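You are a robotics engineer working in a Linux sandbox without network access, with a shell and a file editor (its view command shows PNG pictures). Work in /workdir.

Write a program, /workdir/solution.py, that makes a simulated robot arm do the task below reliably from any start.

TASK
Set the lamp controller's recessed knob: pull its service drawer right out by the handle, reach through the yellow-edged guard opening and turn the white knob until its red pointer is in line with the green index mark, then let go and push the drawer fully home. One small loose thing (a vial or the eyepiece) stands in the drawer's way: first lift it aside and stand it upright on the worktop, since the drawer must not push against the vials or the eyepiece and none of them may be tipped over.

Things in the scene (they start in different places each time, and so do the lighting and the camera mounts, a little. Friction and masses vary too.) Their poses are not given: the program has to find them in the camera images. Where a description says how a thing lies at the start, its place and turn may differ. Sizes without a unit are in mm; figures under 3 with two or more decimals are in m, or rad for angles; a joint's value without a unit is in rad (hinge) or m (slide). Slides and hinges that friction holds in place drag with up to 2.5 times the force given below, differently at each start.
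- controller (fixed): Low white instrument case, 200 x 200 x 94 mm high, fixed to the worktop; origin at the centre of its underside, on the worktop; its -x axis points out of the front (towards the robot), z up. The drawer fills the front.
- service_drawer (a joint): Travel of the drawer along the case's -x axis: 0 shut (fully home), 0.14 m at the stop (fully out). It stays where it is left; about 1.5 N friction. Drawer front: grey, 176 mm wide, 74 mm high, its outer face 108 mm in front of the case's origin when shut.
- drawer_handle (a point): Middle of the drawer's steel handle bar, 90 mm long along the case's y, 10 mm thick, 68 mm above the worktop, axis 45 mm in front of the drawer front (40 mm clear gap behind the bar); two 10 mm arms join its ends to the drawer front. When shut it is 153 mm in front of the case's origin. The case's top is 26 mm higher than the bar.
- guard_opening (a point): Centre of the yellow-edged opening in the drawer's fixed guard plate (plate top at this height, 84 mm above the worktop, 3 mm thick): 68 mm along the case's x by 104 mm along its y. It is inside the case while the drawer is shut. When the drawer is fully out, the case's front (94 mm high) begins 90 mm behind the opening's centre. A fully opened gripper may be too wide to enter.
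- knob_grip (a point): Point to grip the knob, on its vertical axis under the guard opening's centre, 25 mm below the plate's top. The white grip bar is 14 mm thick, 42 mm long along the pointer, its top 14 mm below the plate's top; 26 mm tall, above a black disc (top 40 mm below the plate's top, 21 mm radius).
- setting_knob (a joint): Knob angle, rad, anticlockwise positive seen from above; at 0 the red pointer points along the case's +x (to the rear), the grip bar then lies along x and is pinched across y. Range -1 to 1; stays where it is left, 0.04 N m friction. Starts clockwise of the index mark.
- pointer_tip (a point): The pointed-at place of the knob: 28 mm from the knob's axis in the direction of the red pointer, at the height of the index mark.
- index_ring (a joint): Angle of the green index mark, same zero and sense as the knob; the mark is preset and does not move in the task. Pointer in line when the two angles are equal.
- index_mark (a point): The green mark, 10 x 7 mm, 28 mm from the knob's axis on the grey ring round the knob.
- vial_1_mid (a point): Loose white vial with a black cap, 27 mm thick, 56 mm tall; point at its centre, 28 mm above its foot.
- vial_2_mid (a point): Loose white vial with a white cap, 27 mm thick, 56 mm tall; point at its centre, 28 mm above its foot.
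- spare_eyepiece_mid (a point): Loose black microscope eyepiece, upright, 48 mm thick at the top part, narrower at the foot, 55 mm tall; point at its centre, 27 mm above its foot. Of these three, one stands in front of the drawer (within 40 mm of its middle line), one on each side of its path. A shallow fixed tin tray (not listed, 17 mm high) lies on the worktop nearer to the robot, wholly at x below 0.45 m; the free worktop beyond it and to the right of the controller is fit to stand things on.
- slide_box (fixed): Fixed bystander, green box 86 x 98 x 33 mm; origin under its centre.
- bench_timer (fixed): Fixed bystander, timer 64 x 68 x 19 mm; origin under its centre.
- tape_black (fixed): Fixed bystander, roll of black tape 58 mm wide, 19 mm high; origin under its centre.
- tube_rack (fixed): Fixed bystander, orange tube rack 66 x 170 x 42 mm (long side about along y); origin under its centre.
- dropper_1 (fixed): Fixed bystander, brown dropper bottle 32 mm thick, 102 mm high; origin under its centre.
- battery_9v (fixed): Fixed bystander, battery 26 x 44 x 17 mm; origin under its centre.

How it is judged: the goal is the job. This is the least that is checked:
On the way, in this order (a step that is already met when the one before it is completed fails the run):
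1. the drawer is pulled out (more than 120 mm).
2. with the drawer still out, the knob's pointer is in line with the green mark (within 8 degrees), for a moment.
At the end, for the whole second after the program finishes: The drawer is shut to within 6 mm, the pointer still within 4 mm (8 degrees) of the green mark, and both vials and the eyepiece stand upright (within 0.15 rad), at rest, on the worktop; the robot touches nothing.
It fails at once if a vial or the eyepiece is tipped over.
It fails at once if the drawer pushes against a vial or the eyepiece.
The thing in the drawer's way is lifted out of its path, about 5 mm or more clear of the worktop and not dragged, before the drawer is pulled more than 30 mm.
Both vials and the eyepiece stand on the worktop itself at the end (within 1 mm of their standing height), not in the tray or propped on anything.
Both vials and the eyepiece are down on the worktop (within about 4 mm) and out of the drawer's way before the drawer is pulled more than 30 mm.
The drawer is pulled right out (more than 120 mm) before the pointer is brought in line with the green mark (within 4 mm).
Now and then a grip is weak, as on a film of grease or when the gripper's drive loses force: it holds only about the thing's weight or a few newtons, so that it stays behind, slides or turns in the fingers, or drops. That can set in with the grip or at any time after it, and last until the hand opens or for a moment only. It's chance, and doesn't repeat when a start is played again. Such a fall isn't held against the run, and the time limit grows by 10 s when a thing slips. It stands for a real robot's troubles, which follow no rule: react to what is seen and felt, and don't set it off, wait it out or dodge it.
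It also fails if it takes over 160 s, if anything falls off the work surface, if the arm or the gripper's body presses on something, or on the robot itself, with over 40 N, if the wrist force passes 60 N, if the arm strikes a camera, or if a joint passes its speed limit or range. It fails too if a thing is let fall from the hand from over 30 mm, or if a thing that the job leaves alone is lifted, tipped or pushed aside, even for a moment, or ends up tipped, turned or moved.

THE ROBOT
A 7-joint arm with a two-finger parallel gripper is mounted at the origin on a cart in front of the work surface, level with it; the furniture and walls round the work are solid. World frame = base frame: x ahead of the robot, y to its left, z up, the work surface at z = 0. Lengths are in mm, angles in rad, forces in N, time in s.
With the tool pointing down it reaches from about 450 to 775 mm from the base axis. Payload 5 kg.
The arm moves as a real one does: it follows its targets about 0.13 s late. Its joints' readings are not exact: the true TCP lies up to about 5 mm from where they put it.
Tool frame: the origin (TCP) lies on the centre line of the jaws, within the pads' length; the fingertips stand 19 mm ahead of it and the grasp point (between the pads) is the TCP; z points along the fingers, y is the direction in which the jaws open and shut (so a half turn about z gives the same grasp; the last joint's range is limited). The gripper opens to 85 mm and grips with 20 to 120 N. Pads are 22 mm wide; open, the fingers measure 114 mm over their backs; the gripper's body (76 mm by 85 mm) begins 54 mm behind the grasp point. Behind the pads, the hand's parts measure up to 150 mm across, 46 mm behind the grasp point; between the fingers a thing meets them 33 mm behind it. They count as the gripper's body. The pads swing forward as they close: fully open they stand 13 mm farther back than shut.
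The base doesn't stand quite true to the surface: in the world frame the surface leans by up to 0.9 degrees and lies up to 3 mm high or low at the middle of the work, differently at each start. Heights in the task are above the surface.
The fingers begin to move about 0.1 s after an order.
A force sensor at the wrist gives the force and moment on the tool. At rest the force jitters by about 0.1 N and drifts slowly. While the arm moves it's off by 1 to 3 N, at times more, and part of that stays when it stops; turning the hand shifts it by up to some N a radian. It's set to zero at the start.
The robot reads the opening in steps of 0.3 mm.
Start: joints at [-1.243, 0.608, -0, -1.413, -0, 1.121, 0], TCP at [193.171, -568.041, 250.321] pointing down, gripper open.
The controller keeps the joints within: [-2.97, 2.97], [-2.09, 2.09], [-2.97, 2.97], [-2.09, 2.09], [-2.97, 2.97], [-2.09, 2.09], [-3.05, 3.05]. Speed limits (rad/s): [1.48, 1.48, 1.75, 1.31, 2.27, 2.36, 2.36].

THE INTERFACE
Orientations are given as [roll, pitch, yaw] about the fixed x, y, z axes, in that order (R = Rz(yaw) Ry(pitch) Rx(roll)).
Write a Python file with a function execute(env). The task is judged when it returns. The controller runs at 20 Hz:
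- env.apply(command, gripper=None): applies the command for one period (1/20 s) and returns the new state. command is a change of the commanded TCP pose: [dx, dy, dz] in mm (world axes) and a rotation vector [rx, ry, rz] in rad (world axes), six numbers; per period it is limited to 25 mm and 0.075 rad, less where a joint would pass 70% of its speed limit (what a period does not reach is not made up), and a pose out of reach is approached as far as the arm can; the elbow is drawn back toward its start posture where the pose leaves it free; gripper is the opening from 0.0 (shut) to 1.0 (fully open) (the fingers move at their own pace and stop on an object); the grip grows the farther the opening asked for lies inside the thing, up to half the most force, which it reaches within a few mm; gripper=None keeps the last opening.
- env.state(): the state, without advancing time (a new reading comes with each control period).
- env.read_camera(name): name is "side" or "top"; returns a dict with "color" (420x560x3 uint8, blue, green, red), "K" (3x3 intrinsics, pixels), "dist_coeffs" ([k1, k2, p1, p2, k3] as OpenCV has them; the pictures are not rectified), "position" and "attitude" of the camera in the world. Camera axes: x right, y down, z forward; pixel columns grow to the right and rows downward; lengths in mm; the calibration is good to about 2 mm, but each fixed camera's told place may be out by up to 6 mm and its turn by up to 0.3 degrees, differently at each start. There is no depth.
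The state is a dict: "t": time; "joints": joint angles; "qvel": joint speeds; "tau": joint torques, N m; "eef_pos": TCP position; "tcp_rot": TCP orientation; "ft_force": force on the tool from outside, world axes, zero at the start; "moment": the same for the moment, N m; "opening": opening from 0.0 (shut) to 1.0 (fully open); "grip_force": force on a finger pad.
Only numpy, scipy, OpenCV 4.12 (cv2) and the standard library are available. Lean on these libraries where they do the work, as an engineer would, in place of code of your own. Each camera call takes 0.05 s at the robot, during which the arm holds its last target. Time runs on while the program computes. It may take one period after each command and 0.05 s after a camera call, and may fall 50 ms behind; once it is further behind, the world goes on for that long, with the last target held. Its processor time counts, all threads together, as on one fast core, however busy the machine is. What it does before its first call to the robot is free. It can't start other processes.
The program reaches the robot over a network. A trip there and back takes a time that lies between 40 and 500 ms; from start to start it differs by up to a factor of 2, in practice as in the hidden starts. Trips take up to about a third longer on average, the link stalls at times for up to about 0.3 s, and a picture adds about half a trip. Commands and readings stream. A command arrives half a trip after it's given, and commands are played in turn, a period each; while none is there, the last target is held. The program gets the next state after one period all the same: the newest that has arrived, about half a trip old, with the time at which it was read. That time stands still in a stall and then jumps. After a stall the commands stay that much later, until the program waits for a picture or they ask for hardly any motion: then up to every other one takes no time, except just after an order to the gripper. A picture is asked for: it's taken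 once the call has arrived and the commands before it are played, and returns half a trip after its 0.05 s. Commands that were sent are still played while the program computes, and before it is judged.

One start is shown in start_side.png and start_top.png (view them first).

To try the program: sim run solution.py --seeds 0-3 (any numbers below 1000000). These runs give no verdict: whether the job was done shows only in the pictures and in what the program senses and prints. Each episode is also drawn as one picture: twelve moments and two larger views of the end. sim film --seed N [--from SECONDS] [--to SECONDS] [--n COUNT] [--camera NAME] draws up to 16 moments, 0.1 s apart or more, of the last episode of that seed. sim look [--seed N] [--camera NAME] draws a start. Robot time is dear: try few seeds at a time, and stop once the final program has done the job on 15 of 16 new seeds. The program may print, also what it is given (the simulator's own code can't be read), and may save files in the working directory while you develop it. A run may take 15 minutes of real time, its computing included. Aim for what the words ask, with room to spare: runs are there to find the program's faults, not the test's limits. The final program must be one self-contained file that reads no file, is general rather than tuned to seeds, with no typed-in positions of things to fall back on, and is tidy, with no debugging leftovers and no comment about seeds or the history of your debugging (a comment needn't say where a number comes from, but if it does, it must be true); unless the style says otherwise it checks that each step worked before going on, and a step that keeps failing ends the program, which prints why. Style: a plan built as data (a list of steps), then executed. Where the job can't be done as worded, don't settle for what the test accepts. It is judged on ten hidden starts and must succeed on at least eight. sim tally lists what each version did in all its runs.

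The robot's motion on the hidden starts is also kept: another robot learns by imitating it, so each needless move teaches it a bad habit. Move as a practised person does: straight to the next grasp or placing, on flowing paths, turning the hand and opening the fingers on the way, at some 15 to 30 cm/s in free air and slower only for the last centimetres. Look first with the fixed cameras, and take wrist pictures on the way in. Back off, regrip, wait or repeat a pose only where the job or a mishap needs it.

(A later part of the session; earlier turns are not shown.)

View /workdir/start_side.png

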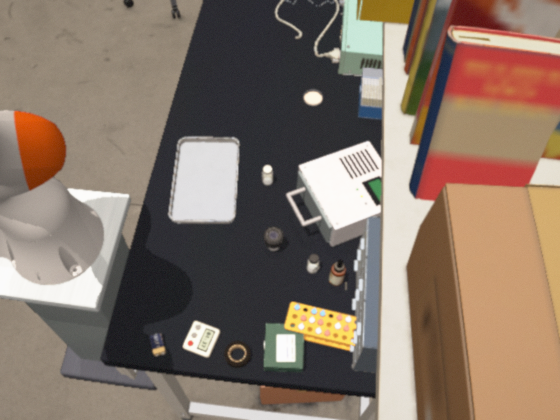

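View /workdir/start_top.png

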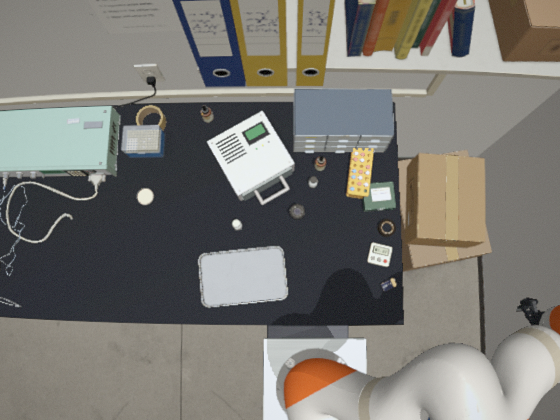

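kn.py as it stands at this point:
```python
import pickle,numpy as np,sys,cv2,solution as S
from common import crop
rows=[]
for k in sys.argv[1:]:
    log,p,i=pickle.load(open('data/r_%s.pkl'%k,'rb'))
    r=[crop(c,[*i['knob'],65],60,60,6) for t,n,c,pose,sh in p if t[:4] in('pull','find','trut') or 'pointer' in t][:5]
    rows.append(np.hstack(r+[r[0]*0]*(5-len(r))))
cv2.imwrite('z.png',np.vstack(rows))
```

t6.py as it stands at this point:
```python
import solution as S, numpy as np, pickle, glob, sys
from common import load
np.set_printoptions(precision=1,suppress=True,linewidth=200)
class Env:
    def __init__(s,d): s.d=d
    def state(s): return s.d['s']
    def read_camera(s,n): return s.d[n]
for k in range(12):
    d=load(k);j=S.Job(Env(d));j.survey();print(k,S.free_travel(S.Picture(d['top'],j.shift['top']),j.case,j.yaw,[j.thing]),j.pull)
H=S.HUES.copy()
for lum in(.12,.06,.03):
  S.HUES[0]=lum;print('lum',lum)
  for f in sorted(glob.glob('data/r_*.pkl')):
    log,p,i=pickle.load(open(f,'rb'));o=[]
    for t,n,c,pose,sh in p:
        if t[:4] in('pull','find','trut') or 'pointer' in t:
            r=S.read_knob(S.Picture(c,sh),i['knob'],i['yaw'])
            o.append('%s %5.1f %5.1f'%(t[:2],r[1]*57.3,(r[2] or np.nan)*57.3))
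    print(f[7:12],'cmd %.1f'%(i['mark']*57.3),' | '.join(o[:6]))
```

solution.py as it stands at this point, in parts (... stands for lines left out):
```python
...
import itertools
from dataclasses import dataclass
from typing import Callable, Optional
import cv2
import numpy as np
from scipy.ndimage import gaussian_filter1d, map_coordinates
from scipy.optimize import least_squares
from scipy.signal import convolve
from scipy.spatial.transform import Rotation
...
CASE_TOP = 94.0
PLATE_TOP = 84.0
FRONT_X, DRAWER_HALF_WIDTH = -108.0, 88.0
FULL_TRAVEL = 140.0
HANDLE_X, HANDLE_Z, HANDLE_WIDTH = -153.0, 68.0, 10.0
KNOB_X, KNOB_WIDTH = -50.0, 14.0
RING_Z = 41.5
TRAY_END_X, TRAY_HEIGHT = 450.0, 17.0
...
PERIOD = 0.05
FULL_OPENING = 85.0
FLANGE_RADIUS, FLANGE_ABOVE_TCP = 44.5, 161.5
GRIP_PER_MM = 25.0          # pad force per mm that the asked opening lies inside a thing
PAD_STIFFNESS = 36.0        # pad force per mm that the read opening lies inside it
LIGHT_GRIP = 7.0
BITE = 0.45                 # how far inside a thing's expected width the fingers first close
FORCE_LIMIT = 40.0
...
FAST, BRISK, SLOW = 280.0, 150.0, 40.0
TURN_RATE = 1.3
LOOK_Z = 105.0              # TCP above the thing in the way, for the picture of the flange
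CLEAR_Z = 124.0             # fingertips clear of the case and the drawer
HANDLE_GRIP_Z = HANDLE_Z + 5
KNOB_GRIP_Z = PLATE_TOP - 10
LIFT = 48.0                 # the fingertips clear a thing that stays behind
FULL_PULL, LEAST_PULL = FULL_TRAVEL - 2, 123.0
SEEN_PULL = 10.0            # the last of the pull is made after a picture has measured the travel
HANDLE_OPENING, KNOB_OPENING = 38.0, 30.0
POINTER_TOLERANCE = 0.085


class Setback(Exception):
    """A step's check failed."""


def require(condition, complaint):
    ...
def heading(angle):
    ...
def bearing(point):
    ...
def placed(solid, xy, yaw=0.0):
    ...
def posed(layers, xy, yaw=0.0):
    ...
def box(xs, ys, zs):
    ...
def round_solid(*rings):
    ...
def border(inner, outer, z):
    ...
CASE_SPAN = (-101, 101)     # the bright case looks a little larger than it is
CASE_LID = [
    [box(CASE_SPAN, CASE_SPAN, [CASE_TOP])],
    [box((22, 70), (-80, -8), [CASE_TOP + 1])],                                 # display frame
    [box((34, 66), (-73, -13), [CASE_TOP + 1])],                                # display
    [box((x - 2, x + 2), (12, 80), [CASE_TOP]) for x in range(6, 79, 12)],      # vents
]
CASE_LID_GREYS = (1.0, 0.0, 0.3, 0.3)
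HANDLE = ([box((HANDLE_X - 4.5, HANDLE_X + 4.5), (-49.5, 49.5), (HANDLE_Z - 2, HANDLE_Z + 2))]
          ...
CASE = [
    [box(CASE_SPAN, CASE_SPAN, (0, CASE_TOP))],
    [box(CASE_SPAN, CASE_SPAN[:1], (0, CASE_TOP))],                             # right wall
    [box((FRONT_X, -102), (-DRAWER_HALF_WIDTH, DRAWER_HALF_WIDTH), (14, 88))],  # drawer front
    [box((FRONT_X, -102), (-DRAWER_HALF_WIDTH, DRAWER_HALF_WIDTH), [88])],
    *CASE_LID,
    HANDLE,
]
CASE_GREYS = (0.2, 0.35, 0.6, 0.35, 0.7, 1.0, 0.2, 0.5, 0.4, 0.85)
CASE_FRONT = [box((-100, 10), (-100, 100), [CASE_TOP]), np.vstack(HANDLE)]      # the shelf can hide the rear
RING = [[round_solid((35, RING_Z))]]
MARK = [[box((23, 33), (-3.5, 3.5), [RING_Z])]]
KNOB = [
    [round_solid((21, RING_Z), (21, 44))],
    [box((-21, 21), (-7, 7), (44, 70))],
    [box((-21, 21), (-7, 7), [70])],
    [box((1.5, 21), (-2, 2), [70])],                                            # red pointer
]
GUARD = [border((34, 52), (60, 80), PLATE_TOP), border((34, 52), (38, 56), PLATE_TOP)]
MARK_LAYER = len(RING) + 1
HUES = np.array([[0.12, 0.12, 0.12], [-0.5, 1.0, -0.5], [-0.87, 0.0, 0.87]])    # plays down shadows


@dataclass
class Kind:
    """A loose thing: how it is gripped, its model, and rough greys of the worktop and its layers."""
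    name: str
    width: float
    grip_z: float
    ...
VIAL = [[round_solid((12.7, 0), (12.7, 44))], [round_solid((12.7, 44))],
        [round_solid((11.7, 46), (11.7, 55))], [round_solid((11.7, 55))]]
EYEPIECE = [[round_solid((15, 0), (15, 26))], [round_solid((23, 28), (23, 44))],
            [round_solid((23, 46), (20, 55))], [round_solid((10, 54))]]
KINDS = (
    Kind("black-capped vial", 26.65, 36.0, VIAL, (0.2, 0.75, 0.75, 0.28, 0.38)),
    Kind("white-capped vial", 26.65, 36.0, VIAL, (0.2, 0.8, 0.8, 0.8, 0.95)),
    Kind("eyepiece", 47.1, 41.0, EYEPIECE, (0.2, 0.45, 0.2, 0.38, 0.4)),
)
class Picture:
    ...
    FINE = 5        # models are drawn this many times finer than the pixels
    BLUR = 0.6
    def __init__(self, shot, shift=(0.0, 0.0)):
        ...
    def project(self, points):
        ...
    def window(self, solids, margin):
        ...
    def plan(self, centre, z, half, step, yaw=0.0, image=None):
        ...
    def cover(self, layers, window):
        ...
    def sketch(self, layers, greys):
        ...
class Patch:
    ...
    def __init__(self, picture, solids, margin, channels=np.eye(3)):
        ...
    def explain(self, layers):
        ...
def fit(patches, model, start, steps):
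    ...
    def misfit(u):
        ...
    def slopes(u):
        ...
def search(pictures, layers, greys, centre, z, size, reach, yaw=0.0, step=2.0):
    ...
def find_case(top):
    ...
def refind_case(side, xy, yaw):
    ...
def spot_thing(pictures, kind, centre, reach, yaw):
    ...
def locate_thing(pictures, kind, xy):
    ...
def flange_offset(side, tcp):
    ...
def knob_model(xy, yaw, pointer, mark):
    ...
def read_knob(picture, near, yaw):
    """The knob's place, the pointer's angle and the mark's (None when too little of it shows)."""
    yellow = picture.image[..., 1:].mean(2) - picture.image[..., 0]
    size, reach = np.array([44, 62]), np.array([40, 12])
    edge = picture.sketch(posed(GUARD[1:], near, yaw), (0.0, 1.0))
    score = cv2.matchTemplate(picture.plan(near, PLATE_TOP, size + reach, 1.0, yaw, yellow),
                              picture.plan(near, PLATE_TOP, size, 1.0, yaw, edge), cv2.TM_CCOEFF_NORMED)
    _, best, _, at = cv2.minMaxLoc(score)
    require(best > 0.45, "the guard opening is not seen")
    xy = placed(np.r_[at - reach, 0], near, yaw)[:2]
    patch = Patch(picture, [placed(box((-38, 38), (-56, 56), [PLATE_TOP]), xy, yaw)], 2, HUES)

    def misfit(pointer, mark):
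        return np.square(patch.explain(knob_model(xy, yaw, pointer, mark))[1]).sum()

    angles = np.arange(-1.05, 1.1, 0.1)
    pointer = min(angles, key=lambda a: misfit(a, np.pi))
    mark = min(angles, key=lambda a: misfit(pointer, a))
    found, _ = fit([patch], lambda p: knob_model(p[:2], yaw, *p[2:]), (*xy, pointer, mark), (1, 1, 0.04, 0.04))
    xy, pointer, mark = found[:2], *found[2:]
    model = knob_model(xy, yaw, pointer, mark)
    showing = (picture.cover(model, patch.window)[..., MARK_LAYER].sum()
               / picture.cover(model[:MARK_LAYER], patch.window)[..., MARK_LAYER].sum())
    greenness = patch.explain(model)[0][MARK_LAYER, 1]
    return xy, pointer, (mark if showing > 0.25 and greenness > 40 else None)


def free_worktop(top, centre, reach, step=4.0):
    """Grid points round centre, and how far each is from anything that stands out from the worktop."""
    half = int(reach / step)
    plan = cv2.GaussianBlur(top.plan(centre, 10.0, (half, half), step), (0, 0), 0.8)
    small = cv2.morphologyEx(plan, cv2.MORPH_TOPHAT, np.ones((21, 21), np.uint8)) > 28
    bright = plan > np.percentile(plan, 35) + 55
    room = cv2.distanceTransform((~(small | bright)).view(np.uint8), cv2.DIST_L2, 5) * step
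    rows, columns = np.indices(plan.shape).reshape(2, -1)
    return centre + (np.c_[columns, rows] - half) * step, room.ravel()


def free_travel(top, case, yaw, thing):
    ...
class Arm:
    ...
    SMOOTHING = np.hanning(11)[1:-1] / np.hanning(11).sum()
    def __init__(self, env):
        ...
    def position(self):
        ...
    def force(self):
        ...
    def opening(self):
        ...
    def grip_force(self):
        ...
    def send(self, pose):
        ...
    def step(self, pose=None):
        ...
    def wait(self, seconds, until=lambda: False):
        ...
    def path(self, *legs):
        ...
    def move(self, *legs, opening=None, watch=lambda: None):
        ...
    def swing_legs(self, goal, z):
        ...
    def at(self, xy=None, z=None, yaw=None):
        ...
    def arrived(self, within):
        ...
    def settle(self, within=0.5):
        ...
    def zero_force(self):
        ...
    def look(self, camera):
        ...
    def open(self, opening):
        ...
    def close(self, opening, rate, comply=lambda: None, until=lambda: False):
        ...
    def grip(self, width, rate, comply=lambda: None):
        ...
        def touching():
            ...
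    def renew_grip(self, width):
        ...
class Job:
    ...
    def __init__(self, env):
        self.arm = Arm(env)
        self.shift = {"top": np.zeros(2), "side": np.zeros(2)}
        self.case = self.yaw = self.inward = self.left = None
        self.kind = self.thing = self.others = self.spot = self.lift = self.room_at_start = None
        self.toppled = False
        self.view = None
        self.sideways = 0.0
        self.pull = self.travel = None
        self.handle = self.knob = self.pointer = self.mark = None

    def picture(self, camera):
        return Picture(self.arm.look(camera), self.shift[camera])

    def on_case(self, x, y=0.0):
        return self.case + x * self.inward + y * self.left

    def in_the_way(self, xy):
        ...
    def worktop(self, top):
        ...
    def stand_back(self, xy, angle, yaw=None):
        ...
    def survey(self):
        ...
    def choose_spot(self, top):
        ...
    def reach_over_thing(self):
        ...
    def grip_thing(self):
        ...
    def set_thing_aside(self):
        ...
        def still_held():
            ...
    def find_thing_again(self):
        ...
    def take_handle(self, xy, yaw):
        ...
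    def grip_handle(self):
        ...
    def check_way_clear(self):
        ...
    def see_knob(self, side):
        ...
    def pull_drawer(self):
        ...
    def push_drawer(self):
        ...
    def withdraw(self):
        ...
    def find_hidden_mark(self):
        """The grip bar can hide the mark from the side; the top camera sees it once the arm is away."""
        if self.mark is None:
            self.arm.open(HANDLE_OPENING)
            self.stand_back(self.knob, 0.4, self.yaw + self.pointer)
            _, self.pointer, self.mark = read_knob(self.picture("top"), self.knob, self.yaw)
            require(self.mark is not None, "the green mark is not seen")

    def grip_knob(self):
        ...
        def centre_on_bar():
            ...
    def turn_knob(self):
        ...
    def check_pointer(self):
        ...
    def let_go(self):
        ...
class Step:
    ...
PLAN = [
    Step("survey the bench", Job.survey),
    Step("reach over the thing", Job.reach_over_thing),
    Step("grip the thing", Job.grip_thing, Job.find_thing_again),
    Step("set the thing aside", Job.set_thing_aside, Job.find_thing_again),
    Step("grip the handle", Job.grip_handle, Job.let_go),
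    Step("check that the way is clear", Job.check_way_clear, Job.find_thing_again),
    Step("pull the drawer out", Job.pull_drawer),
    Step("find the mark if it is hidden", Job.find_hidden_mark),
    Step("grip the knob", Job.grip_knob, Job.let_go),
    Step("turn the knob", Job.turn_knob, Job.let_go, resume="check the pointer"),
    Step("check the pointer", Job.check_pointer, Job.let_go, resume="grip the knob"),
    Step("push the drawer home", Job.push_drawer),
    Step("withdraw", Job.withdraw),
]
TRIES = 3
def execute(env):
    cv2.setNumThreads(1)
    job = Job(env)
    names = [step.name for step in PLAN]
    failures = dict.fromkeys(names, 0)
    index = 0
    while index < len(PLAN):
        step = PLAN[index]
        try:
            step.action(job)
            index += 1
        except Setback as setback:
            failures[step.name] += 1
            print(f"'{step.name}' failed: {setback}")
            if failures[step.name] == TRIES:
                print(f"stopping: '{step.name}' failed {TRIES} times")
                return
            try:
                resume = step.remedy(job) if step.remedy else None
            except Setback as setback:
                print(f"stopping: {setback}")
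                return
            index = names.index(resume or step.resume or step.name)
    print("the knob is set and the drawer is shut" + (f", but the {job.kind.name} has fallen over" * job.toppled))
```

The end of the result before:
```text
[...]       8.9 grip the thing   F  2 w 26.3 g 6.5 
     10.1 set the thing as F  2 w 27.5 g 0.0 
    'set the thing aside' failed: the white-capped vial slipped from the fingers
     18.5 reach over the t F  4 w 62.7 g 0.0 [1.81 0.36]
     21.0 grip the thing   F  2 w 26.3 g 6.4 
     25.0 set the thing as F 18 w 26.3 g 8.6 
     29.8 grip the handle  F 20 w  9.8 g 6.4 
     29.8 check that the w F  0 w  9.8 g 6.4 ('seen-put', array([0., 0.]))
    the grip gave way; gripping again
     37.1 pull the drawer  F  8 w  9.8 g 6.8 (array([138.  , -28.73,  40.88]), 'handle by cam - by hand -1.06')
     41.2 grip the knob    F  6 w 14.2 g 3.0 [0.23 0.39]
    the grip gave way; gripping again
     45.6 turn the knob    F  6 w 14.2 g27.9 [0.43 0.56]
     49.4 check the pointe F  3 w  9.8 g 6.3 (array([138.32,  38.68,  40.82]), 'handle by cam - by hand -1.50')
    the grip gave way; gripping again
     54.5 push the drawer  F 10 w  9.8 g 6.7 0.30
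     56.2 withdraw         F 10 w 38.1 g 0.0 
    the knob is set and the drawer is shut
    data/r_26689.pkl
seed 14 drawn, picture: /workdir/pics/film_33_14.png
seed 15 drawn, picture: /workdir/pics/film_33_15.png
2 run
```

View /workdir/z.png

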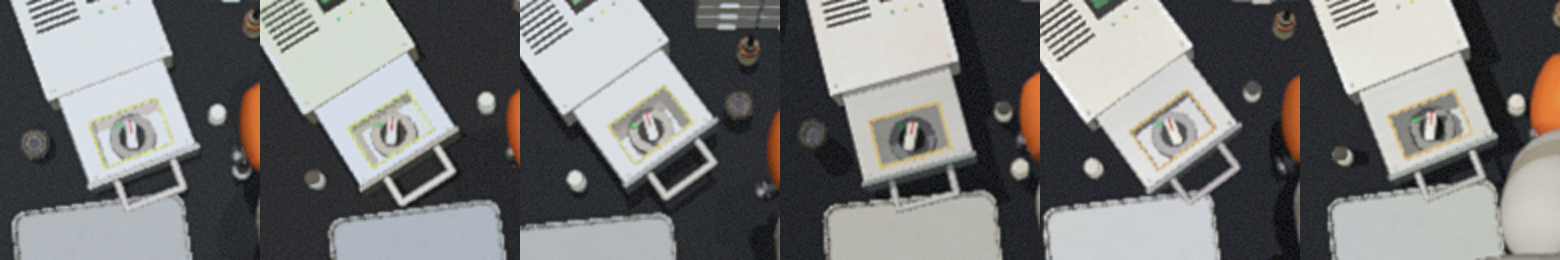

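```bash
cd /workdir; python3 - <<'E'
s=open('solution.py').read()
def R(a,b):
    global s
    assert a in s,a
    s=s.replace(a,b)
R("""            self.stand_back(self.knob, 0.4, self.yaw + self.pointer)
""","""            self.stand_back(self.knob, self.side_step, self.yaw + self.pointer)
            self.side_step += 0.25      # farther, should the arm still be in the picture
""")
R("        self.sideways = 0.0\n","        self.sideways = 0.0\n        self.side_step = 0.33\n")
a=s.index("        self.shift = {");b=s.index("    def picture(")
s=s[:a]+'''        self.shift = {"top": np.zeros(2), "side": np.zeros(2)}      # corrections to the cameras' places
        self.sideways = 0.0                                         # what is left of them, across the case
        self.case = self.yaw = self.inward = self.left = None       # the case's place and axes
        self.kind = self.thing = self.others = None                 # the thing in the way; the other two
        self.spot = self.lift = self.room_at_start = None           # where it goes, and how high
        self.toppled = False
        self.pull = self.travel = self.handle = None                # planned and measured travel
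        self.knob = self.pointer = self.mark = None
        self.view = None                                            # side picture from before the pull
        self.side_step = 0.33

'''+s[b:]
R("""    print("the knob is set and the drawer is shut" + (f", but the {job.kind.name} has fallen over" * job.toppled))""","""    print("the knob is set and the drawer is shut")
    if job.toppled:
        print(f"but the {job.kind.name} fell over and has been left lying")""")
open('solution.py','w').write(s)
E
sed -n '395,860p' solution.py; awk 'length>115' solution.py
```

```text

    @property
    def position(self):
        return np.asarray(self.state["eef_pos"], float)

    @property
    def force(self):
        return self.state["ft_force"] - self.rest_force

    @property
    def opening(self):
        return self.state["opening"] * FULL_OPENING

    @property
    def grip_force(self):
        return self.state["grip_force"]

    def send(self, pose):
        change = pose - self.pose
        self.state = self.env.apply([*change[:3], 0.0, 0.0, change[3]], self.asked / FULL_OPENING)
        self.pose = np.array(pose, float)

    def step(self, pose=None):
        """One period; on a hard contact the arm gives way and the step is broken off."""
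        self.send(self.pose if pose is None else pose)
        force = np.linalg.norm(self.force)
        if force > FORCE_LIMIT:
            relieved = np.r_[self.position + 2 * self.force / force, self.pose[3]]
            for pose in np.linspace(self.pose, relieved, 4)[1:]:
                self.send(pose)
            for _ in range(20):
                self.send(relieved)
            raise Setback(f"the hand met something with {force:.0f} N")

    def wait(self, seconds, until=lambda: False):
        for _ in range(round(seconds / PERIOD)):
            if until():
                return True
            self.step()
        return until()

    def path(self, *legs):
        """One pose per period through the (pose, speed) legs, with corners and ends rounded."""
        poses, times = [self.pose], [0.0]
        for pose, speed in legs:
            change = np.subtract(pose, poses[-1])
            twist = max(abs(change[3]), abs(change[3] - bearing(pose) + bearing(poses[-1])))
            times.append(times[-1] + max(np.linalg.norm(change[:3]) / speed, twist / TURN_RATE, 1e-3))
            poses.append(np.asarray(pose, float))
        lead = len(self.SMOOTHING) - 2
        ticks = np.arange(-lead, np.ceil(times[-1] / PERIOD) + lead + 2) * PERIOD
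        rough = np.column_stack([np.interp(ticks, times, axis) for axis in np.transpose(poses)])
        return convolve(rough, self.SMOOTHING[:, None], mode="valid", method="direct")

    def move(self, *legs, opening=None, watch=lambda: None):
        """Follow the legs; a new opening is taken up half way."""
        path = self.path(*legs)
        for i, pose in enumerate(path):
            if opening is not None and i >= len(path) // 2:
                self.asked = opening
            self.step(pose)
            watch()

    def swing_legs(self, goal, z):
        """Legs that swing round the base to the pose `goal`, no lower than z until the end."""
        ends = [(np.hypot(*p[:2]), bearing(p), max(p[2], z), p[3]) for p in (self.pose, goal)]
        arc = [np.r_[r * heading(a), height, yaw] for r, a, height, yaw in np.linspace(*ends, 16)]
        rise = [(arc[0], BRISK)] if self.pose[2] < z else []
        return rise + [(p, FAST) for p in arc[1:] if np.linalg.norm(p[:2] - goal[:2]) > 40] + [(goal, FAST)]

    def at(self, xy=None, z=None, yaw=None):
        """The commanded pose with some of its parts replaced."""
        x, y, height, turn = self.pose
        return np.r_[(x, y) if xy is None else xy, height if z is None else z, turn if yaw is None else yaw]

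    def arrived(self, within):
        turn = Rotation.from_euler("xyz", self.state["tcp_rot"]) * Rotation.from_euler(
            "xyz", [np.pi, 0, self.pose[3]]).inv()
        return np.linalg.norm(self.position - self.pose[:3]) < within and turn.magnitude() < 0.01

    def settle(self, within=0.5):
        """Wait until the readings show the arm at its target."""
        require(self.wait(2.5, lambda: self.arrived(within)), "the arm did not reach its target")

    def zero_force(self):
        self.rest_force = np.array(self.state["ft_force"], float)

    def look(self, camera):
        self.wait(0.15)
        shot = self.env.read_camera(camera)
        self.step()
        return shot

    def open(self, opening):
        """Open the fingers, allowing for the time they take."""
        travel = max(opening - self.asked, 0.0)
        self.asked = opening
        self.wait(0.1 + min(travel, 12.0) / 120)

    def close(self, opening, rate, comply=lambda: None, until=lambda: False):
        """Close the fingers at `rate` mm/s; `comply` may give a new pose for each period."""
        while self.asked > opening and not until():
            self.asked = max(opening, self.asked - rate * PERIOD)
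            self.step(comply())

    def grip(self, width, rate, comply=lambda: None):
        """Close to a light grip on a thing of about the given width, and feel that it is there."""
        def touching():
            return self.grip_force > 2 and self.opening < width + 4

        self.close(width - BITE, rate, comply)
        forces = []
        for _ in range(50):
            self.step(comply())
            if self.opening < width + 0.2 or touching() and abs(self.force[:2]).max() < 5:
                forces.append(self.grip_force)
            if len(forces) >= 3 and np.ptp(forces[-3:]) < 1.0:
                break
        if touching():
            self.asked += (self.grip_force - LIGHT_GRIP) / GRIP_PER_MM
            return
        self.close(width - 3, 2.0, until=touching)
        require(self.wait(1.0, touching), "no grip is felt")
        self.asked = self.opening + self.grip_force / PAD_STIFFNESS - LIGHT_GRIP / GRIP_PER_MM

    def renew_grip(self, width):
        """If the load has pried the fingers apart, open them a little and close again."""
        pried = self.opening > width + 0.8
        if pried:
            print("the grip gave way; gripping again")
            self.open(self.opening + 3)
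            self.wait(0.3)
            self.grip(width, 12.0)
        return pried


# ---------------------------------------------------------------- the steps

class Job:
    """What is known of the scene, in the frame of the robot's readings, and the steps that use it."""

    def __init__(self, env):
        self.arm = Arm(env)
        self.shift = {"top": np.zeros(2), "side": np.zeros(2)}      # corrections to the cameras' places
        self.sideways = 0.0                                         # what is left of them, across the case
        self.case = self.yaw = self.inward = self.left = None       # the case's place and axes
        self.kind = self.thing = self.others = None                 # the thing in the way; the other two
        self.spot = self.lift = self.room_at_start = None           # where it goes, and how high
        self.toppled = False
        self.pull = self.travel = self.handle = None                # planned and measured travel
        self.knob = self.pointer = self.mark = None
        self.view = None                                            # side picture from before the pull
        self.side_step = 0.33

    def picture(self, camera):
        return Picture(self.arm.look(camera), self.shift[camera])

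    def on_case(self, x, y=0.0):
        return self.case + x * self.inward + y * self.left

    def in_the_way(self, xy):
        return np.abs((xy - self.case) @ self.left) < DRAWER_HALF_WIDTH + self.kind.width / 2 + 8

    def worktop(self, top):
        return free_worktop(top, self.on_case(-240, -130), 240)

    def stand_back(self, xy, angle, yaw=None):
        """Raise the hand and swing it round the base until it is `angle` to the right of xy."""
        aside = 480 * heading(bearing(xy) - angle)
        self.arm.move(*self.arm.swing_legs(self.arm.at(aside, CLEAR_Z, yaw), CLEAR_Z))

    # The loose thing.

    def survey(self):
        shots = {camera: self.arm.env.read_camera(camera) for camera in ("top", "side")}
        *seen, self.yaw = find_case(Picture(shots["top"]))
        self.inward, self.left = heading(self.yaw), heading(self.yaw + np.pi / 2)
        self.case = refind_case(Picture(shots["side"]), np.array(seen), self.yaw)
        self.shift["top"] = self.case - seen
        pictures = [Picture(shots[camera], self.shift[camera]) for camera in ("top", "side")]

        zones = [(self.on_case(-235), (60, 55)), (self.on_case(-205, 155), (85, 60)),
                 (self.on_case(-205, -155), (85, 60))]
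        matches = [[spot_thing(pictures, kind, *zone, self.yaw) for kind in KINDS] for zone in zones]
        order = max(itertools.permutations(range(3)), key=lambda o: sum(m[k][0] for m, k in zip(matches, o)))
        self.kind = KINDS[order[0]]
        self.thing, quality = locate_thing(pictures, self.kind, matches[0][order[0]][1])
        require(quality > 0.6, "the thing in the drawer's way is not seen")
        self.others = [matches[zone][order[zone]][1] for zone in (1, 2)]
        self.choose_spot(pictures[0])
        self.pull = np.clip(free_travel(pictures[0], self.case, self.yaw, self.thing), LEAST_PULL, FULL_PULL)
        if self.pull < FULL_PULL:
            print(f"the tray is in the drawer's sweep: pulling {self.pull:.0f} of {FULL_TRAVEL:.0f} mm")

    def choose_spot(self, top):
        """The nearest roomy place right of the drawer's path, if possible by a clear straight way."""
        points, room = self.worktop(top)
        self.room_at_start = room
        radius = self.kind.width / 2
        fits = ((room > radius + 42) & (points[:, 0] > TRAY_END_X + radius)
                & ((points - self.case) @ self.left < -(DRAWER_HALF_WIDTH + radius + 40))
                & ((points - self.case) @ self.inward < HANDLE_X - radius - 25)
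                & (np.linalg.norm(points, axis=1) < 600))
        for other in self.others:
            fits &= np.linalg.norm(points - other, axis=1) > radius + 80
        require(fits.any(), "there is no free place to stand the thing")
        ways = points[fits] - self.thing
        lengths = np.linalg.norm(ways, axis=1)
        blocked = np.zeros(len(ways), bool)
        for other in self.others:
            share = np.clip(ways @ (other - self.thing) / lengths ** 2, 0, 1)
            blocked |= np.linalg.norm(self.thing + share[:, None] * ways - other, axis=1) < radius + 42
        best = np.argmin(lengths + 120 * blocked)
        self.spot, self.lift = self.thing + ways[best], 75.0 if blocked[best] else LIFT

    def reach_over_thing(self):
        arm = self.arm
        arm.move(*arm.swing_legs(arm.at(self.thing, LOOK_Z, self.yaw), CLEAR_Z + 6),
                 opening=min(self.kind.width + 36, FULL_OPENING))
        side = self.picture("side")
        arm.settle()
        correction = -flange_offset(side, arm.position)
        for place in (*self.shift.values(), self.case, self.thing, self.spot, *self.others):
            place += correction

    def grip_thing(self):
        arm, z = self.arm, self.kind.grip_z
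        arm.zero_force()
        arm.move((arm.at(self.thing, 78.0), BRISK), (arm.at(self.thing, z), 90.0))
        arm.grip(self.kind.width, 60.0)

    def set_thing_aside(self):
        arm, z = self.arm, self.kind.grip_z
        empty = []

        def still_held():
            empty.append(arm.grip_force < 0.02)
            require(empty[-4:] != [True] * 4, f"the {self.kind.name} slipped from the fingers")

        arm.move((arm.at(z=z + self.lift), 100.0), (arm.at(self.spot, z + self.lift), 170.0),
                 (arm.at(self.spot, z + 8), 100.0), (arm.at(self.spot, z - 4.5), 30.0), watch=still_held)
        require(arm.wait(2.0, lambda: arm.force[2] > 4 and arm.position[2] < z + 5 or arm.arrived(0.3)),
                "the arm did not come down")
        self.thing = self.spot.copy()
        arm.open(self.kind.width + 22)

    def find_thing_again(self):
        """After a mishap: stand back, see where the thing has got to, and say where to go on."""
        self.arm.open(min(self.arm.asked + 22, FULL_OPENING))
        self.stand_back(self.spot, 0.8)
        pictures = [self.picture(camera) for camera in ("top", "side")]
        _, near = max((spot_thing(pictures, self.kind, centre, (45, 45), self.yaw)
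                       for centre in np.linspace(self.on_case(-225), self.spot, 5)), key=lambda match: match[0])
        place, quality = locate_thing(pictures, self.kind, near)
        if quality > 0.72 and min(np.linalg.norm(place - other) for other in self.others) > 15:
            self.thing = place
            return "reach over the thing" if self.in_the_way(place) else "grip the handle"
        points, room = self.worktop(pictures[0])
        new = points[(room == 0) & (self.room_at_start > 8)]
        require(len(new) > 10 and not self.in_the_way(new).any(),
                f"the {self.kind.name} has fallen over and is not seen clear of the drawer's way")
        self.toppled = True
        return "grip the handle"

    # The drawer.

    def take_handle(self, xy, yaw):
        """Come down over the handle bar and grip it; returns a side picture taken as the grip sets."""
        arm = self.arm
        arm.move((arm.at(z=CLEAR_Z), BRISK), (arm.at(xy, CLEAR_Z, yaw), 250.0),
                 (arm.at(xy, HANDLE_GRIP_Z, yaw), 110.0), opening=HANDLE_OPENING)
        arm.close(HANDLE_WIDTH - BITE, 50.0)
        side = self.picture("side")
        arm.grip(HANDLE_WIDTH, 50.0)
        return side

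    def grip_handle(self):
        # Aiming a little short draws the drawer out rather than pressing it against its stop.
        self.view = self.take_handle(self.on_case(HANDLE_X - 2.0), self.yaw - np.pi / 2)

    def check_way_clear(self):
        if self.toppled:
            return
        score, near = spot_thing([self.view], self.kind, self.thing, (20, 20), self.yaw)
        seen, quality = locate_thing([self.view], self.kind, near)
        require(score > 0.4 and quality > 0.5 and not self.in_the_way(seen),
                f"the {self.kind.name} does not stand where it was put")
        # The jaws centred the thing, so where it is seen shows the camera's sideways error. The
        # worktop's lean adds to that error there, so only half of it is carried over to the knob.
        self.sideways = 0.5 * np.clip((self.thing - seen) @ self.left, -6, 6)

    def see_knob(self, side):
        """With the handle in the hand: measure the drawer's travel and read the knob."""
        self.handle = self.arm.position[:2]
        felt = self.handle + (KNOB_X - HANDLE_X) * self.inward
        seen, self.pointer, mark = read_knob(side, felt, self.yaw)
        self.mark = self.mark if mark is None else mark
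        self.travel = KNOB_X - (seen - self.case) @ self.inward
        self.knob = felt + ((seen - felt) @ self.left + self.sideways) * self.left

    def pull_drawer(self):
        arm = self.arm
        arm.move((arm.at(self.on_case(HANDLE_X - self.pull + SEEN_PULL)), BRISK))
        side = self.picture("side")
        if arm.renew_grip(HANDLE_WIDTH):
            side = self.picture("side")
        self.see_knob(side)
        require(self.travel > self.pull - 2.5 * SEEN_PULL, f"the drawer is only {self.travel:.0f} mm out")
        rest = (self.travel - self.pull) * self.inward
        arm.move((arm.at(arm.pose[:2] + rest), SLOW))
        self.handle, self.knob, self.travel = self.handle + rest, self.knob + rest, self.pull

    def push_drawer(self):
        arm = self.arm
        home = self.handle + self.travel * self.inward
        arm.move((arm.at(home - 12 * self.inward), BRISK), (arm.at(home + 0.8 * self.inward), SLOW))
        arm.settle(3.0)
        arm.wait(0.2)
        arm.renew_grip(HANDLE_WIDTH)
        for _ in range(5):
            if arm.force[:2] @ self.inward < -7:
                break
            arm.move((arm.at(arm.pose[:2] + self.inward), SLOW))
            arm.wait(0.8, lambda: arm.force[:2] @ self.inward < -7)
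        require(arm.force[:2] @ self.inward < -7 and (home - arm.position[:2]) @ self.inward < 3,
                "the drawer's stop is not felt")

    def withdraw(self):
        arm = self.arm
        arm.open(HANDLE_OPENING)
        arm.move((arm.at(z=CLEAR_Z + 20), BRISK))
        arm.settle(2.0)
        require(arm.grip_force < 0.5, "the hand is not free")

    # The knob.

    def find_hidden_mark(self):
        """The grip bar can hide the mark from the side; the top camera sees it once the arm is away."""
        if self.mark is None:
            self.arm.open(HANDLE_OPENING)
            self.stand_back(self.knob, self.side_step, self.yaw + self.pointer)
            self.side_step += 0.25      # farther, should the arm still be in the picture
            _, self.pointer, self.mark = read_knob(self.picture("top"), self.knob, self.yaw)
            require(self.mark is not None, "the green mark is not seen")

    def grip_knob(self):
        arm, yaw = self.arm, self.yaw + self.pointer
        jaws = heading(yaw + np.pi / 2)
        if arm.asked < 20:
            arm.open(KNOB_OPENING)
        arm.move((arm.at(z=max(CLEAR_Z, arm.pose[2])), BRISK), (arm.at(self.knob, CLEAR_Z, yaw), 250.0),
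                 (arm.at(self.knob, PLATE_TOP + 10, yaw), 110.0), (arm.at(self.knob, KNOB_GRIP_Z, yaw), 60.0),
                 opening=KNOB_OPENING)

        def centre_on_bar():
            """One pad touching alone tells how far the bar is off the middle of the jaws."""
            push = arm.force[:2] @ jaws
            if abs(push) < 5 or arm.grip_force < 1.5:
                return None
            off = (arm.position[:2] - arm.pose[:2]) @ jaws + np.sign(push) * max(arm.opening - KNOB_WIDTH, 0) / 2
            return arm.at(arm.pose[:2] + np.clip(off / (jaws @ self.left), -0.8, 0.8) * self.left)

        arm.close(KNOB_WIDTH + 7, 60.0)
        arm.grip(KNOB_WIDTH, 8.0, centre_on_bar)

    def turn_knob(self):
        arm = self.arm
        for pose in arm.path((arm.at(yaw=self.yaw + self.mark), SLOW)):
            give = 0.25 * (arm.position[:2] - arm.pose[:2])
            arm.step(arm.at(arm.pose[:2] + give, yaw=pose[3]))
        arm.settle(2.0)
        arm.renew_grip(KNOB_WIDTH)
        require(abs(arm.opening - KNOB_WIDTH) < 1.2, "the knob's bar is not square between the pads")
        arm.open(KNOB_WIDTH + 10)

    def check_pointer(self):
        self.see_knob(self.take_handle(self.handle, self.yaw + np.copysign(np.pi / 2, self.mark)))
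        require(abs(self.pointer - self.mark) < POINTER_TOLERANCE,
                f"the pointer is {np.degrees(self.pointer - self.mark):.0f} degrees off the mark")

    def let_go(self):
        """After a mishap: free the fingers before a step is tried again."""
        self.arm.open(max(self.arm.asked, self.arm.opening, KNOB_WIDTH + 10))


# ---------------------------------------------------------------- the plan

@dataclass
class Step:
    """If `action` fails, `remedy` is run and the plan goes on at the step it names, or at `resume`."""
    name: str
    action: Callable
    remedy: Optional[Callable] = None
    resume: Optional[str] = None


PLAN = [
    Step("survey the bench", Job.survey),
    Step("reach over the thing", Job.reach_over_thing),
    Step("grip the thing", Job.grip_thing, Job.find_thing_again),
    Step("set the thing aside", Job.set_thing_aside, Job.find_thing_again),
    Step("grip the handle", Job.grip_handle, Job.let_go),
    Step("check that the way is clear", Job.check_way_clear, Job.find_thing_again),
    Step("pull the drawer out", Job.pull_drawer),
    Step("find the mark if it is hidden", Job.find_hidden_mark),
    Step("grip the knob", Job.grip_knob, Job.let_go),
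    Step("turn the knob", Job.turn_knob, Job.let_go, resume="check the pointer"),
    Step("check the pointer", Job.check_pointer, Job.let_go, resume="grip the knob"),
    Step("push the drawer home", Job.push_drawer),
    Step("withdraw", Job.withdraw),
]
TRIES = 3


def execute(env):
    cv2.setNumThreads(1)
    job = Job(env)
    names = [step.name for step in PLAN]
    failures = dict.fromkeys(names, 0)
    index = 0
    while index < len(PLAN):
        step = PLAN[index]
        try:
            step.action(job)
            index += 1
        except Setback as setback:
            failures[step.name] += 1
            print(f"'{step.name}' failed: {setback}")
            if failures[step.name] == TRIES:
                print(f"stopping: '{step.name}' failed {TRIES} times")
                return
            try:
                resume = step.remedy(job) if step.remedy else None
            except Setback as setback:
                print(f"stopping: {setback}")
                return
            index = names.index(resume or step.resume or step.name)
    print("the knob is set and the drawer is shut")
    if job.toppled:
        print(f"but the {job.kind.name} fell over and has been left lying")
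```

```bash
cd /workdir; python3 - <<'E'
s=open('solution.py').read()
def R(a,b):
    global s
    assert a in s,a
    s=s.replace(a,b)
R("self.open(self.opening + 3)","self.open(min(self.opening + 8, FULL_OPENING))");R("self.grip(width, 12.0)","self.grip(width, 25.0)")
R("POINTER_TOLERANCE = 0.085","POINTER_TOLERANCE = 0.1")
R("""        fits = ((room > radius + 42) & (points[:, 0] > TRAY_END_X + radius)
                & ((points - self.case) @ self.left < -(DRAWER_HALF_WIDTH + radius + 40))
                & ((points - self.case) @ self.inward < HANDLE_X - radius - 25)
                & (np.linalg.norm(points, axis=1) < 600))
""","""        beside_path = (self.case - points) @ self.left - DRAWER_HALF_WIDTH - radius
        before_handle = HANDLE_X - (points - self.case) @ self.inward - radius
        fits = ((room > radius + 42) & (beside_path > 40) & (before_handle > 33 - 0.2 * beside_path)
                & (points[:, 0] > TRAY_END_X + radius) & (np.linalg.norm(points, axis=1) < 600))
""")
open('solution.py','w').write(s)
E
export OMP_NUM_THREADS=1 OPENBLAS_NUM_THREADS=1; sed -i '/^_,p=pickle/,$d' t5.py; python3 t5.py | awk '{print $1,$2,$(NF-4),$(NF-3),$(NF-2),$(NF-1)}'; sim run solution.py --seeds 100-107
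```

```text
0 white -155.0)] [502.93 42.78] 48.0
1 black [564.84 -20.7 ] 48.0
2 eyepi -139.0)] [474.07 8.59] 48.0
the tray pulling 129 of 140
3 eyepi -141.0)] [519.41 -42.22] 48.0
4 black -135.0)] [470.13 3.25] 48.0
5 white -133.0)] [465.15 28.46] 48.0
6 eyepi -131.0)] [474.42 -34.12] 75.0
7 eyepi -145.0)] [476.09 -4.61] 75.0
8 eyepi -149.0)] [502.04 49.48] 48.0
9 black -135.0)] [526.83 -65.53] 48.0
10 eyepi -137.0)] [473.87 -45.39] 75.0
11 white -149.0)] [473.65 66.23] 48.0
seed 100: ran (35.86 s, 0.13 s of it while the program computed)
  peaks (forces smoothed over 0.04 s; joint_speed as a share of its limit): {'wrist_N': 20.08, 'joint_speed': 0.49}
  printed:
    the knob is set and the drawer is shut
seed 101: ran (33.7 s, 0.1 s of it while the program computed)
  peaks (forces smoothed over 0.04 s; joint_speed as a share of its limit): {'wrist_N': 23.62, 'joint_speed': 0.49}
  printed:
    the knob is set and the drawer is shut
seed 102: ran (29.01 s, 0.11 s of it while the program computed)
  peaks (forces smoothed over 0.04 s; joint_speed as a share of its limit): {'wrist_N': 12.19, 'joint_speed': 0.49}
  printed:
    'find the mark if it is hidden' failed: the green mark is not seen
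    'find the mark if it is hidden' failed: the green mark is not seen
    'find the mark if it is hidden' failed: the green mark is not seen
    stopping: 'find the mark if it is hidden' failed 3 times
seed 103: ran (36.61 s, 0.09 s of it while the program computed)
  peaks (forces smoothed over 0.04 s; joint_speed as a share of its limit): {'wrist_N': 22.73, 'joint_speed': 0.5}
  printed:
    the knob is set and the drawer is shut
seed 104: ran (35.09 s, 0.08 s of it while the program computed)
  peaks (forces smoothed over 0.04 s; joint_speed as a share of its limit): {'wrist_N': 20.86, 'joint_speed': 0.49}
  printed:
    the knob is set and the drawer is shut
seed 105: ran (40.1 s, 0.14 s of it while the program computed)
  peaks (forces smoothed over 0.04 s; joint_speed as a share of its limit): {'wrist_N': 21.83, 'joint_speed': 0.5}
  printed:
    the knob is set and the drawer is shut
seed 106: ran (34.57 s, 0.09 s of it while the program computed)
  peaks (forces smoothed over 0.04 s; joint_speed as a share of its limit): {'wrist_N': 18.75, 'joint_speed': 0.5}
  printed:
    the knob is set and the drawer is shut
seed 107: ran (38.15 s, 0.07 s of it while the program computed)
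  peaks (forces smoothed over 0.04 s; joint_speed as a share of its limit): {'wrist_N': 24.29, 'joint_speed': 0.5}
  printed:
    the knob is set and the drawer is shut
seed 100 drawn, picture: /workdir/pics/film_41_100.png
seed 101 drawn, picture: /workdir/pics/film_41_101.png
seed 102 drawn, picture: /workdir/pics/film_41_102.png
seed 103 drawn, picture: /workdir/pics/film_41_103.png
seed 104 drawn, picture: /workdir/pics/film_41_104.png
seed 105 drawn, picture: /workdir/pics/film_41_105.png
seed 106 drawn, picture: /workdir/pics/film_41_106.png
seed 107 drawn, picture: /workdir/pics/film_41_107.png
8 run
```

```bash
cd /workdir; sim run dev.py --seeds 102-102 | tee o.txt; k=$(grep -o 'r_[0-9]*' o.txt | cut -c3-); python3 kn.py $k; sed 's/    return xy, pointer, (mark if/    print(best,showing,patch.explain(model)[0].round(),pointer*57.3,mark*57.3)\n&/' solution.py > sdbg.py; python3 - $k <<'E'
import sdbg as S,pickle,sys
log,p,i=pickle.load(open('data/r_%s.pkl'%sys.argv[1],'rb'))
for t,n,c,pose,sh in p:
    if t[:4] in('pull','find'): S.read_knob(S.Picture(c,sh),i['knob'],i['yaw'])
E
```

View /workdir/z.png

```text
seed 102: ran (29.02 s, 0.08 s of it while the program computed)
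  peaks (forces smoothed over 0.04 s; joint_speed as a share of its limit): {'wrist_N': 12.34, 'joint_speed': 0.49}
  printed:
      0.0 survey the bench F  0 w 85.1 g 0.0 ('eyepiece', np.float64(0.17), array([493.69, 153.98]), array([476.26, -36.7 ]), 48.0)
      6.1 reach over the t F  3 w 83.1 g 0.0 [ 0.89 12.89]
      8.6 grip the thing   F  3 w 46.7 g 3.9 
     12.1 set the thing as F 10 w 46.7 g 5.6 
     17.0 grip the handle  F 11 w  9.8 g 6.4 
     17.0 check that the w F  0 w  9.8 g 6.4 ('seen-put', array([0., 0.]))
     20.0 pull the drawer  F 12 w  9.8 g 6.2 (array([138.  , -23.97,    nan]), 'handle by cam - by hand -1.10')
     23.2 find the mark if F 13 w 38.1 g 0.0 
    'find the mark if it is hidden' failed: the green mark is not seen
     25.2 find the mark if F  3 w 38.1 g 0.0 
    'find the mark if it is hidden' failed: the green mark is not seen
     27.2 find the mark if F  3 w 38.1 g 0.0 
    'find the mark if it is hidden' failed: the green mark is not seen
    stopping: 'find the mark if it is hidden' failed 3 times
    data/r_29664.pkl
seed 102 drawn, picture: /workdir/pics/film_42_102.png
1 run
0.9303012490272522 0.94822884 [[ 52.  -1.   9.]
 [ 53.  -3.  13.]
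 [ 29.  28.  11.]
 [ 28.  -1.   9.]
 [ 58.  -0.  22.]
 [ 93.   2.  10.]
 [ 72. -19.  69.]
 [ 87.  -1.   1.]
 [ 75.  24.  97.]] -23.978471135324025 13.20214232432156
0.9225717186927795 1.0 [[ 52.   0.  -4.]
 [ 52.  -1.  -0.]
 [ 19.  28.  -2.]
 [ 30.  -0.   2.]
 [ 26.   2.   7.]
 [ 86.   4.   7.]
 [ 52. -31.  65.]
 [ 78.   0.  -4.]
 [ 62.  18.  71.]] -23.870894275881167 14.989198492851507
0.9229686260223389 1.0 [[ 53.   0.  -4.]
 [ 54.  -1.  -1.]
 [ 20.  29.  -4.]
 [ 31.  -0.   1.]
 [ 27.   2.   7.]
 [ 88.   4.   8.]
 [ 53. -30.  65.]
 [ 79.   0.  -5.]
 [ 64.  18.  72.]] -23.905898432742575 14.763941306809098
0.9222784042358398 1.0 [[ 56.   0.  -4.]
 [ 56.  -1.  -1.]
 [ 23.  29.  -2.]
 [ 33.   0.   1.]
 [ 29.   3.   8.]
 [ 91.   4.   7.]
 [ 56. -31.  65.]
 [ 82.   0.  -5.]
 [ 66.  18.  72.]] -23.89140319114905 14.98488502073034
```

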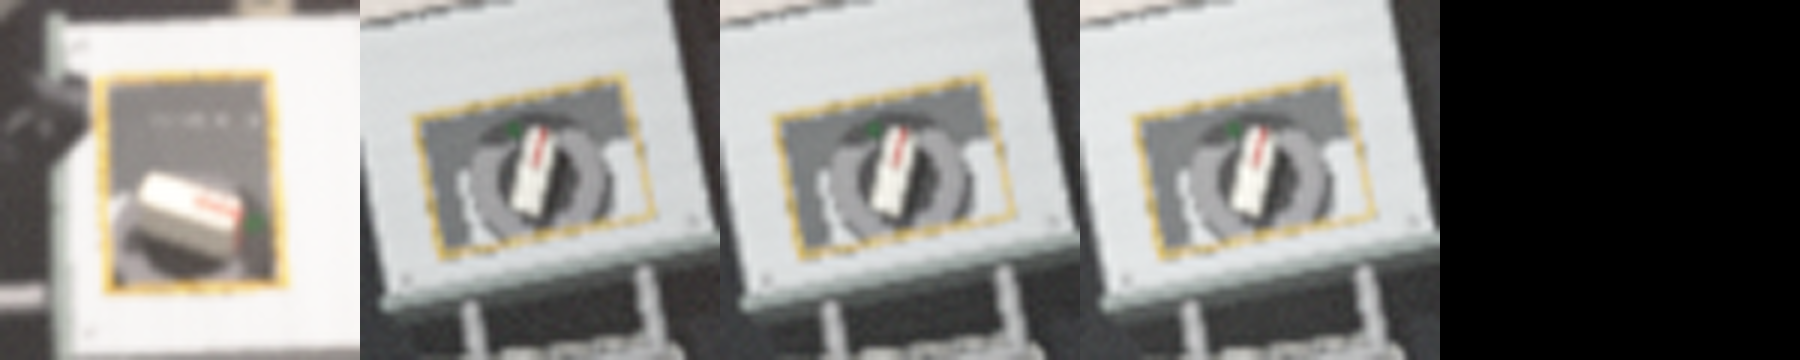

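```bash
cd /workdir; cp solution.py sold.py; python3 - <<'E'
s=open('solution.py').read()
def R(a,b):
    global s
    assert a in s,a
    s=s.replace(a,b)
def B(a,b,new):
    global s
    i=s.index(a);j=s.index(b,i);s=s[:i]+new+s[j:]
R("# plays down shadows\n","# plays down shadows\nGREEN = np.array([[-0.3, 1.0, -0.7]])                                           # blind to grey and yellow\n")
B("    patch = Patch(picture, [placed(box((-38","def free_worktop",'''    opening = [placed(box((-38, 38), (-56, 56), [PLATE_TOP]), xy, yaw)]
    angles = np.arange(-1.05, 1.1, 0.1)

    patch = Patch(picture, opening, 2, HUES)
    pointer = min(angles, key=lambda a: np.square(patch.explain(knob_model(xy, yaw, a, np.pi))[1]).sum())
    green = Patch(picture, opening, 2, GREEN)

    def mark_seen(angle):
        """How green a mark at that angle would be, and what share of it would show."""
        model = knob_model(xy, yaw, pointer, angle)
        colours = green.explain(model)[0][:, 0]
        shown, whole = (picture.cover(m, green.window)[..., MARK_LAYER].sum() for m in (model, model[:MARK_LAYER]))
        return colours[MARK_LAYER] - colours[MARK_LAYER - 1], shown / whole

    mark = max(angles, key=lambda a: np.prod(np.power(mark_seen(a), (1, 0.75))))
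    (*xy, pointer), _ = fit([patch], lambda p: knob_model(p[:2], yaw, p[2], mark), (*xy, pointer), (1, 1, 0.04))
    (mark,), _ = fit([green], lambda p: knob_model(xy, yaw, pointer, p[0]), [mark], [0.04])
    greenness, showing = mark_seen(mark)
    return np.array(xy), pointer, (mark if showing > 0.25 and greenness * showing > 12 else None)


''')
open('solution.py','w').write(s)
open('sdbg.py','w').write(s.replace("    return np.array(xy), pointer, (mark if","    print('   g%4.0f s%.2f m%5.1f'%(greenness,showing,mark*57.3),end='')\n    return np.array(xy), pointer, (mark if"))
E
cat > t7.py <<'E'
import sdbg as S, sold as O, numpy as np, pickle, glob,time
for f in sorted(glob.glob('data/r_*.pkl')):
    log,p,i=pickle.load(open(f,'rb'));print(f[7:12],end='')
    for t,n,c,pose,sh in [q for q in p if q[0][:4] in('pull','find','trut') or 'pointer' in q[0]][:4]:
        t0=time.process_time();r=S.read_knob(S.Picture(c,sh),i['knob'],i['yaw']);t0=time.process_time()-t0;o=O.read_knob(S.Picture(c,sh),i['knob'],i['yaw'])
        print(' %s%s(old %5.1f) p%5.1f|'%(t[:2],'*' if r[2] else ' ',(o[2] or np.nan)*57.3,r[1]*57.3),end='')
    print()
print(t0)
E
export OMP_NUM_THREADS=1 OPENBLAS_NUM_THREADS=1; python3 t7.py
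```

```text
25636   g  61 s0.46 m 37.0 pu*(old  37.5) p-13.9|   g  94 s0.62 m 37.1 ch*(old  36.2) p 37.8|
25644   g  56 s0.31 m 24.2 pu*(old  24.3) p-26.3|   g  58 s0.32 m 24.4 pu*(old  24.8) p-26.5|   g  53 s0.50 m 22.9 ch*(old  22.2) p 20.5|
25934   g  37 s0.48 m 25.6 pu*(old   nan) p-25.8|   g  63 s1.00 m 26.5 fi*(old  26.3) p-26.4|   g  47 s0.64 m 25.6 ch*(old  24.6) p 27.3|
26689   g 102 s0.50 m 40.9 pu*(old  40.5) p-27.5|   g 104 s0.55 m 40.3 pu*(old  40.5) p-28.9|   g  96 s0.56 m 40.7 ch*(old  40.9) p 39.3|
26806   g 110 s0.59 m 37.8 pu*(old  38.2) p-35.6|   g  82 s0.63 m 38.5 tr*(old  38.6) p 37.1|   g 141 s0.45 m 38.2 ch*(old  38.1) p 39.5|   g  79 s0.61 m 37.2 tr*(old  37.1) p 37.1|
26871   g   5 s0.21 m 12.4 pu (old   nan) p-12.7|   g  89 s1.00 m 20.7 fi*(old  20.7) p-14.7|   g  80 s0.74 m 20.8 tr*(old  20.7) p 19.5|   g 144 s0.25 m 20.1 ch*(old  20.1) p 20.1|
27303   g 198 s0.14 m 38.1 pu (old   nan) p-23.2|   g  82 s1.00 m 39.1 fi*(old  38.8) p-27.4|   g  67 s0.68 m 41.2 tr*(old  40.4) p 37.9|   g 217 s0.17 m 39.4 ch (old  37.3) p 37.3|
27482   g 157 s0.11 m 23.1 pu (old   nan) p-37.2|   g  84 s1.00 m 24.4 fi*(old  24.5) p-36.3|   g 115 s0.36 m 23.7 ch*(old  22.5) p 25.3|
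28125   g  89 s0.82 m 14.3 pu*(old  14.4) p-21.8|   g  89 s0.58 m 14.3 tr*(old  14.1) p 12.1|   g 106 s0.83 m 14.5 ch*(old  14.6) p 14.9|
28138   g 137 s0.23 m 41.3 pu (old  43.0) p-15.8|   g  78 s1.00 m 40.3 fi*(old  40.5) p-19.9|   g   3 s1.00 m-13.9 ch (old   nan) p 40.8|
29259   g  71 s0.45 m 19.5 pu*(old  18.4) p-38.2|   g  58 s0.64 m 17.7 tr*(old  17.5) p 17.8|   g  98 s0.68 m 17.8 ch*(old  17.7) p 20.1|
29664   g  32 s0.95 m 13.0 pu*(old   nan) p-23.5|   g  31 s1.00 m 14.3 fi*(old   nan) p-23.9|   g  31 s1.00 m 14.5 fi*(old   nan) p-23.9|   g  32 s1.00 m 15.4 fi*(old   nan) p-23.9|
29665   g  64 s0.73 m 42.2 pu*(old  42.4) p-32.3|   g  62 s0.46 m 42.2 ch*(old  42.2) p 43.8|
30519   g  51 s0.47 m 28.1 pu*(old  28.3) p -8.6|   g  92 s0.55 m 27.4 ch*(old  27.4) p 27.5|
30709   g  93 s0.25 m 32.2 pu (old   nan) p-13.5|   g  86 s1.00 m 32.8 fi*(old  32.8) p-14.3|   g  81 s0.76 m 33.0 tr*(old  33.0) p 32.8|   g  98 s0.51 m 31.5 ch*(old  31.5) p 33.7|
31063   g  95 s0.44 m 41.6 pu*(old  41.4) p-25.1|   g  85 s0.88 m 42.1 tr*(old  42.4) p 41.5|   g   2 s1.00 m -2.8 ch (old   nan) p 40.4|
0.10591258000000003
```

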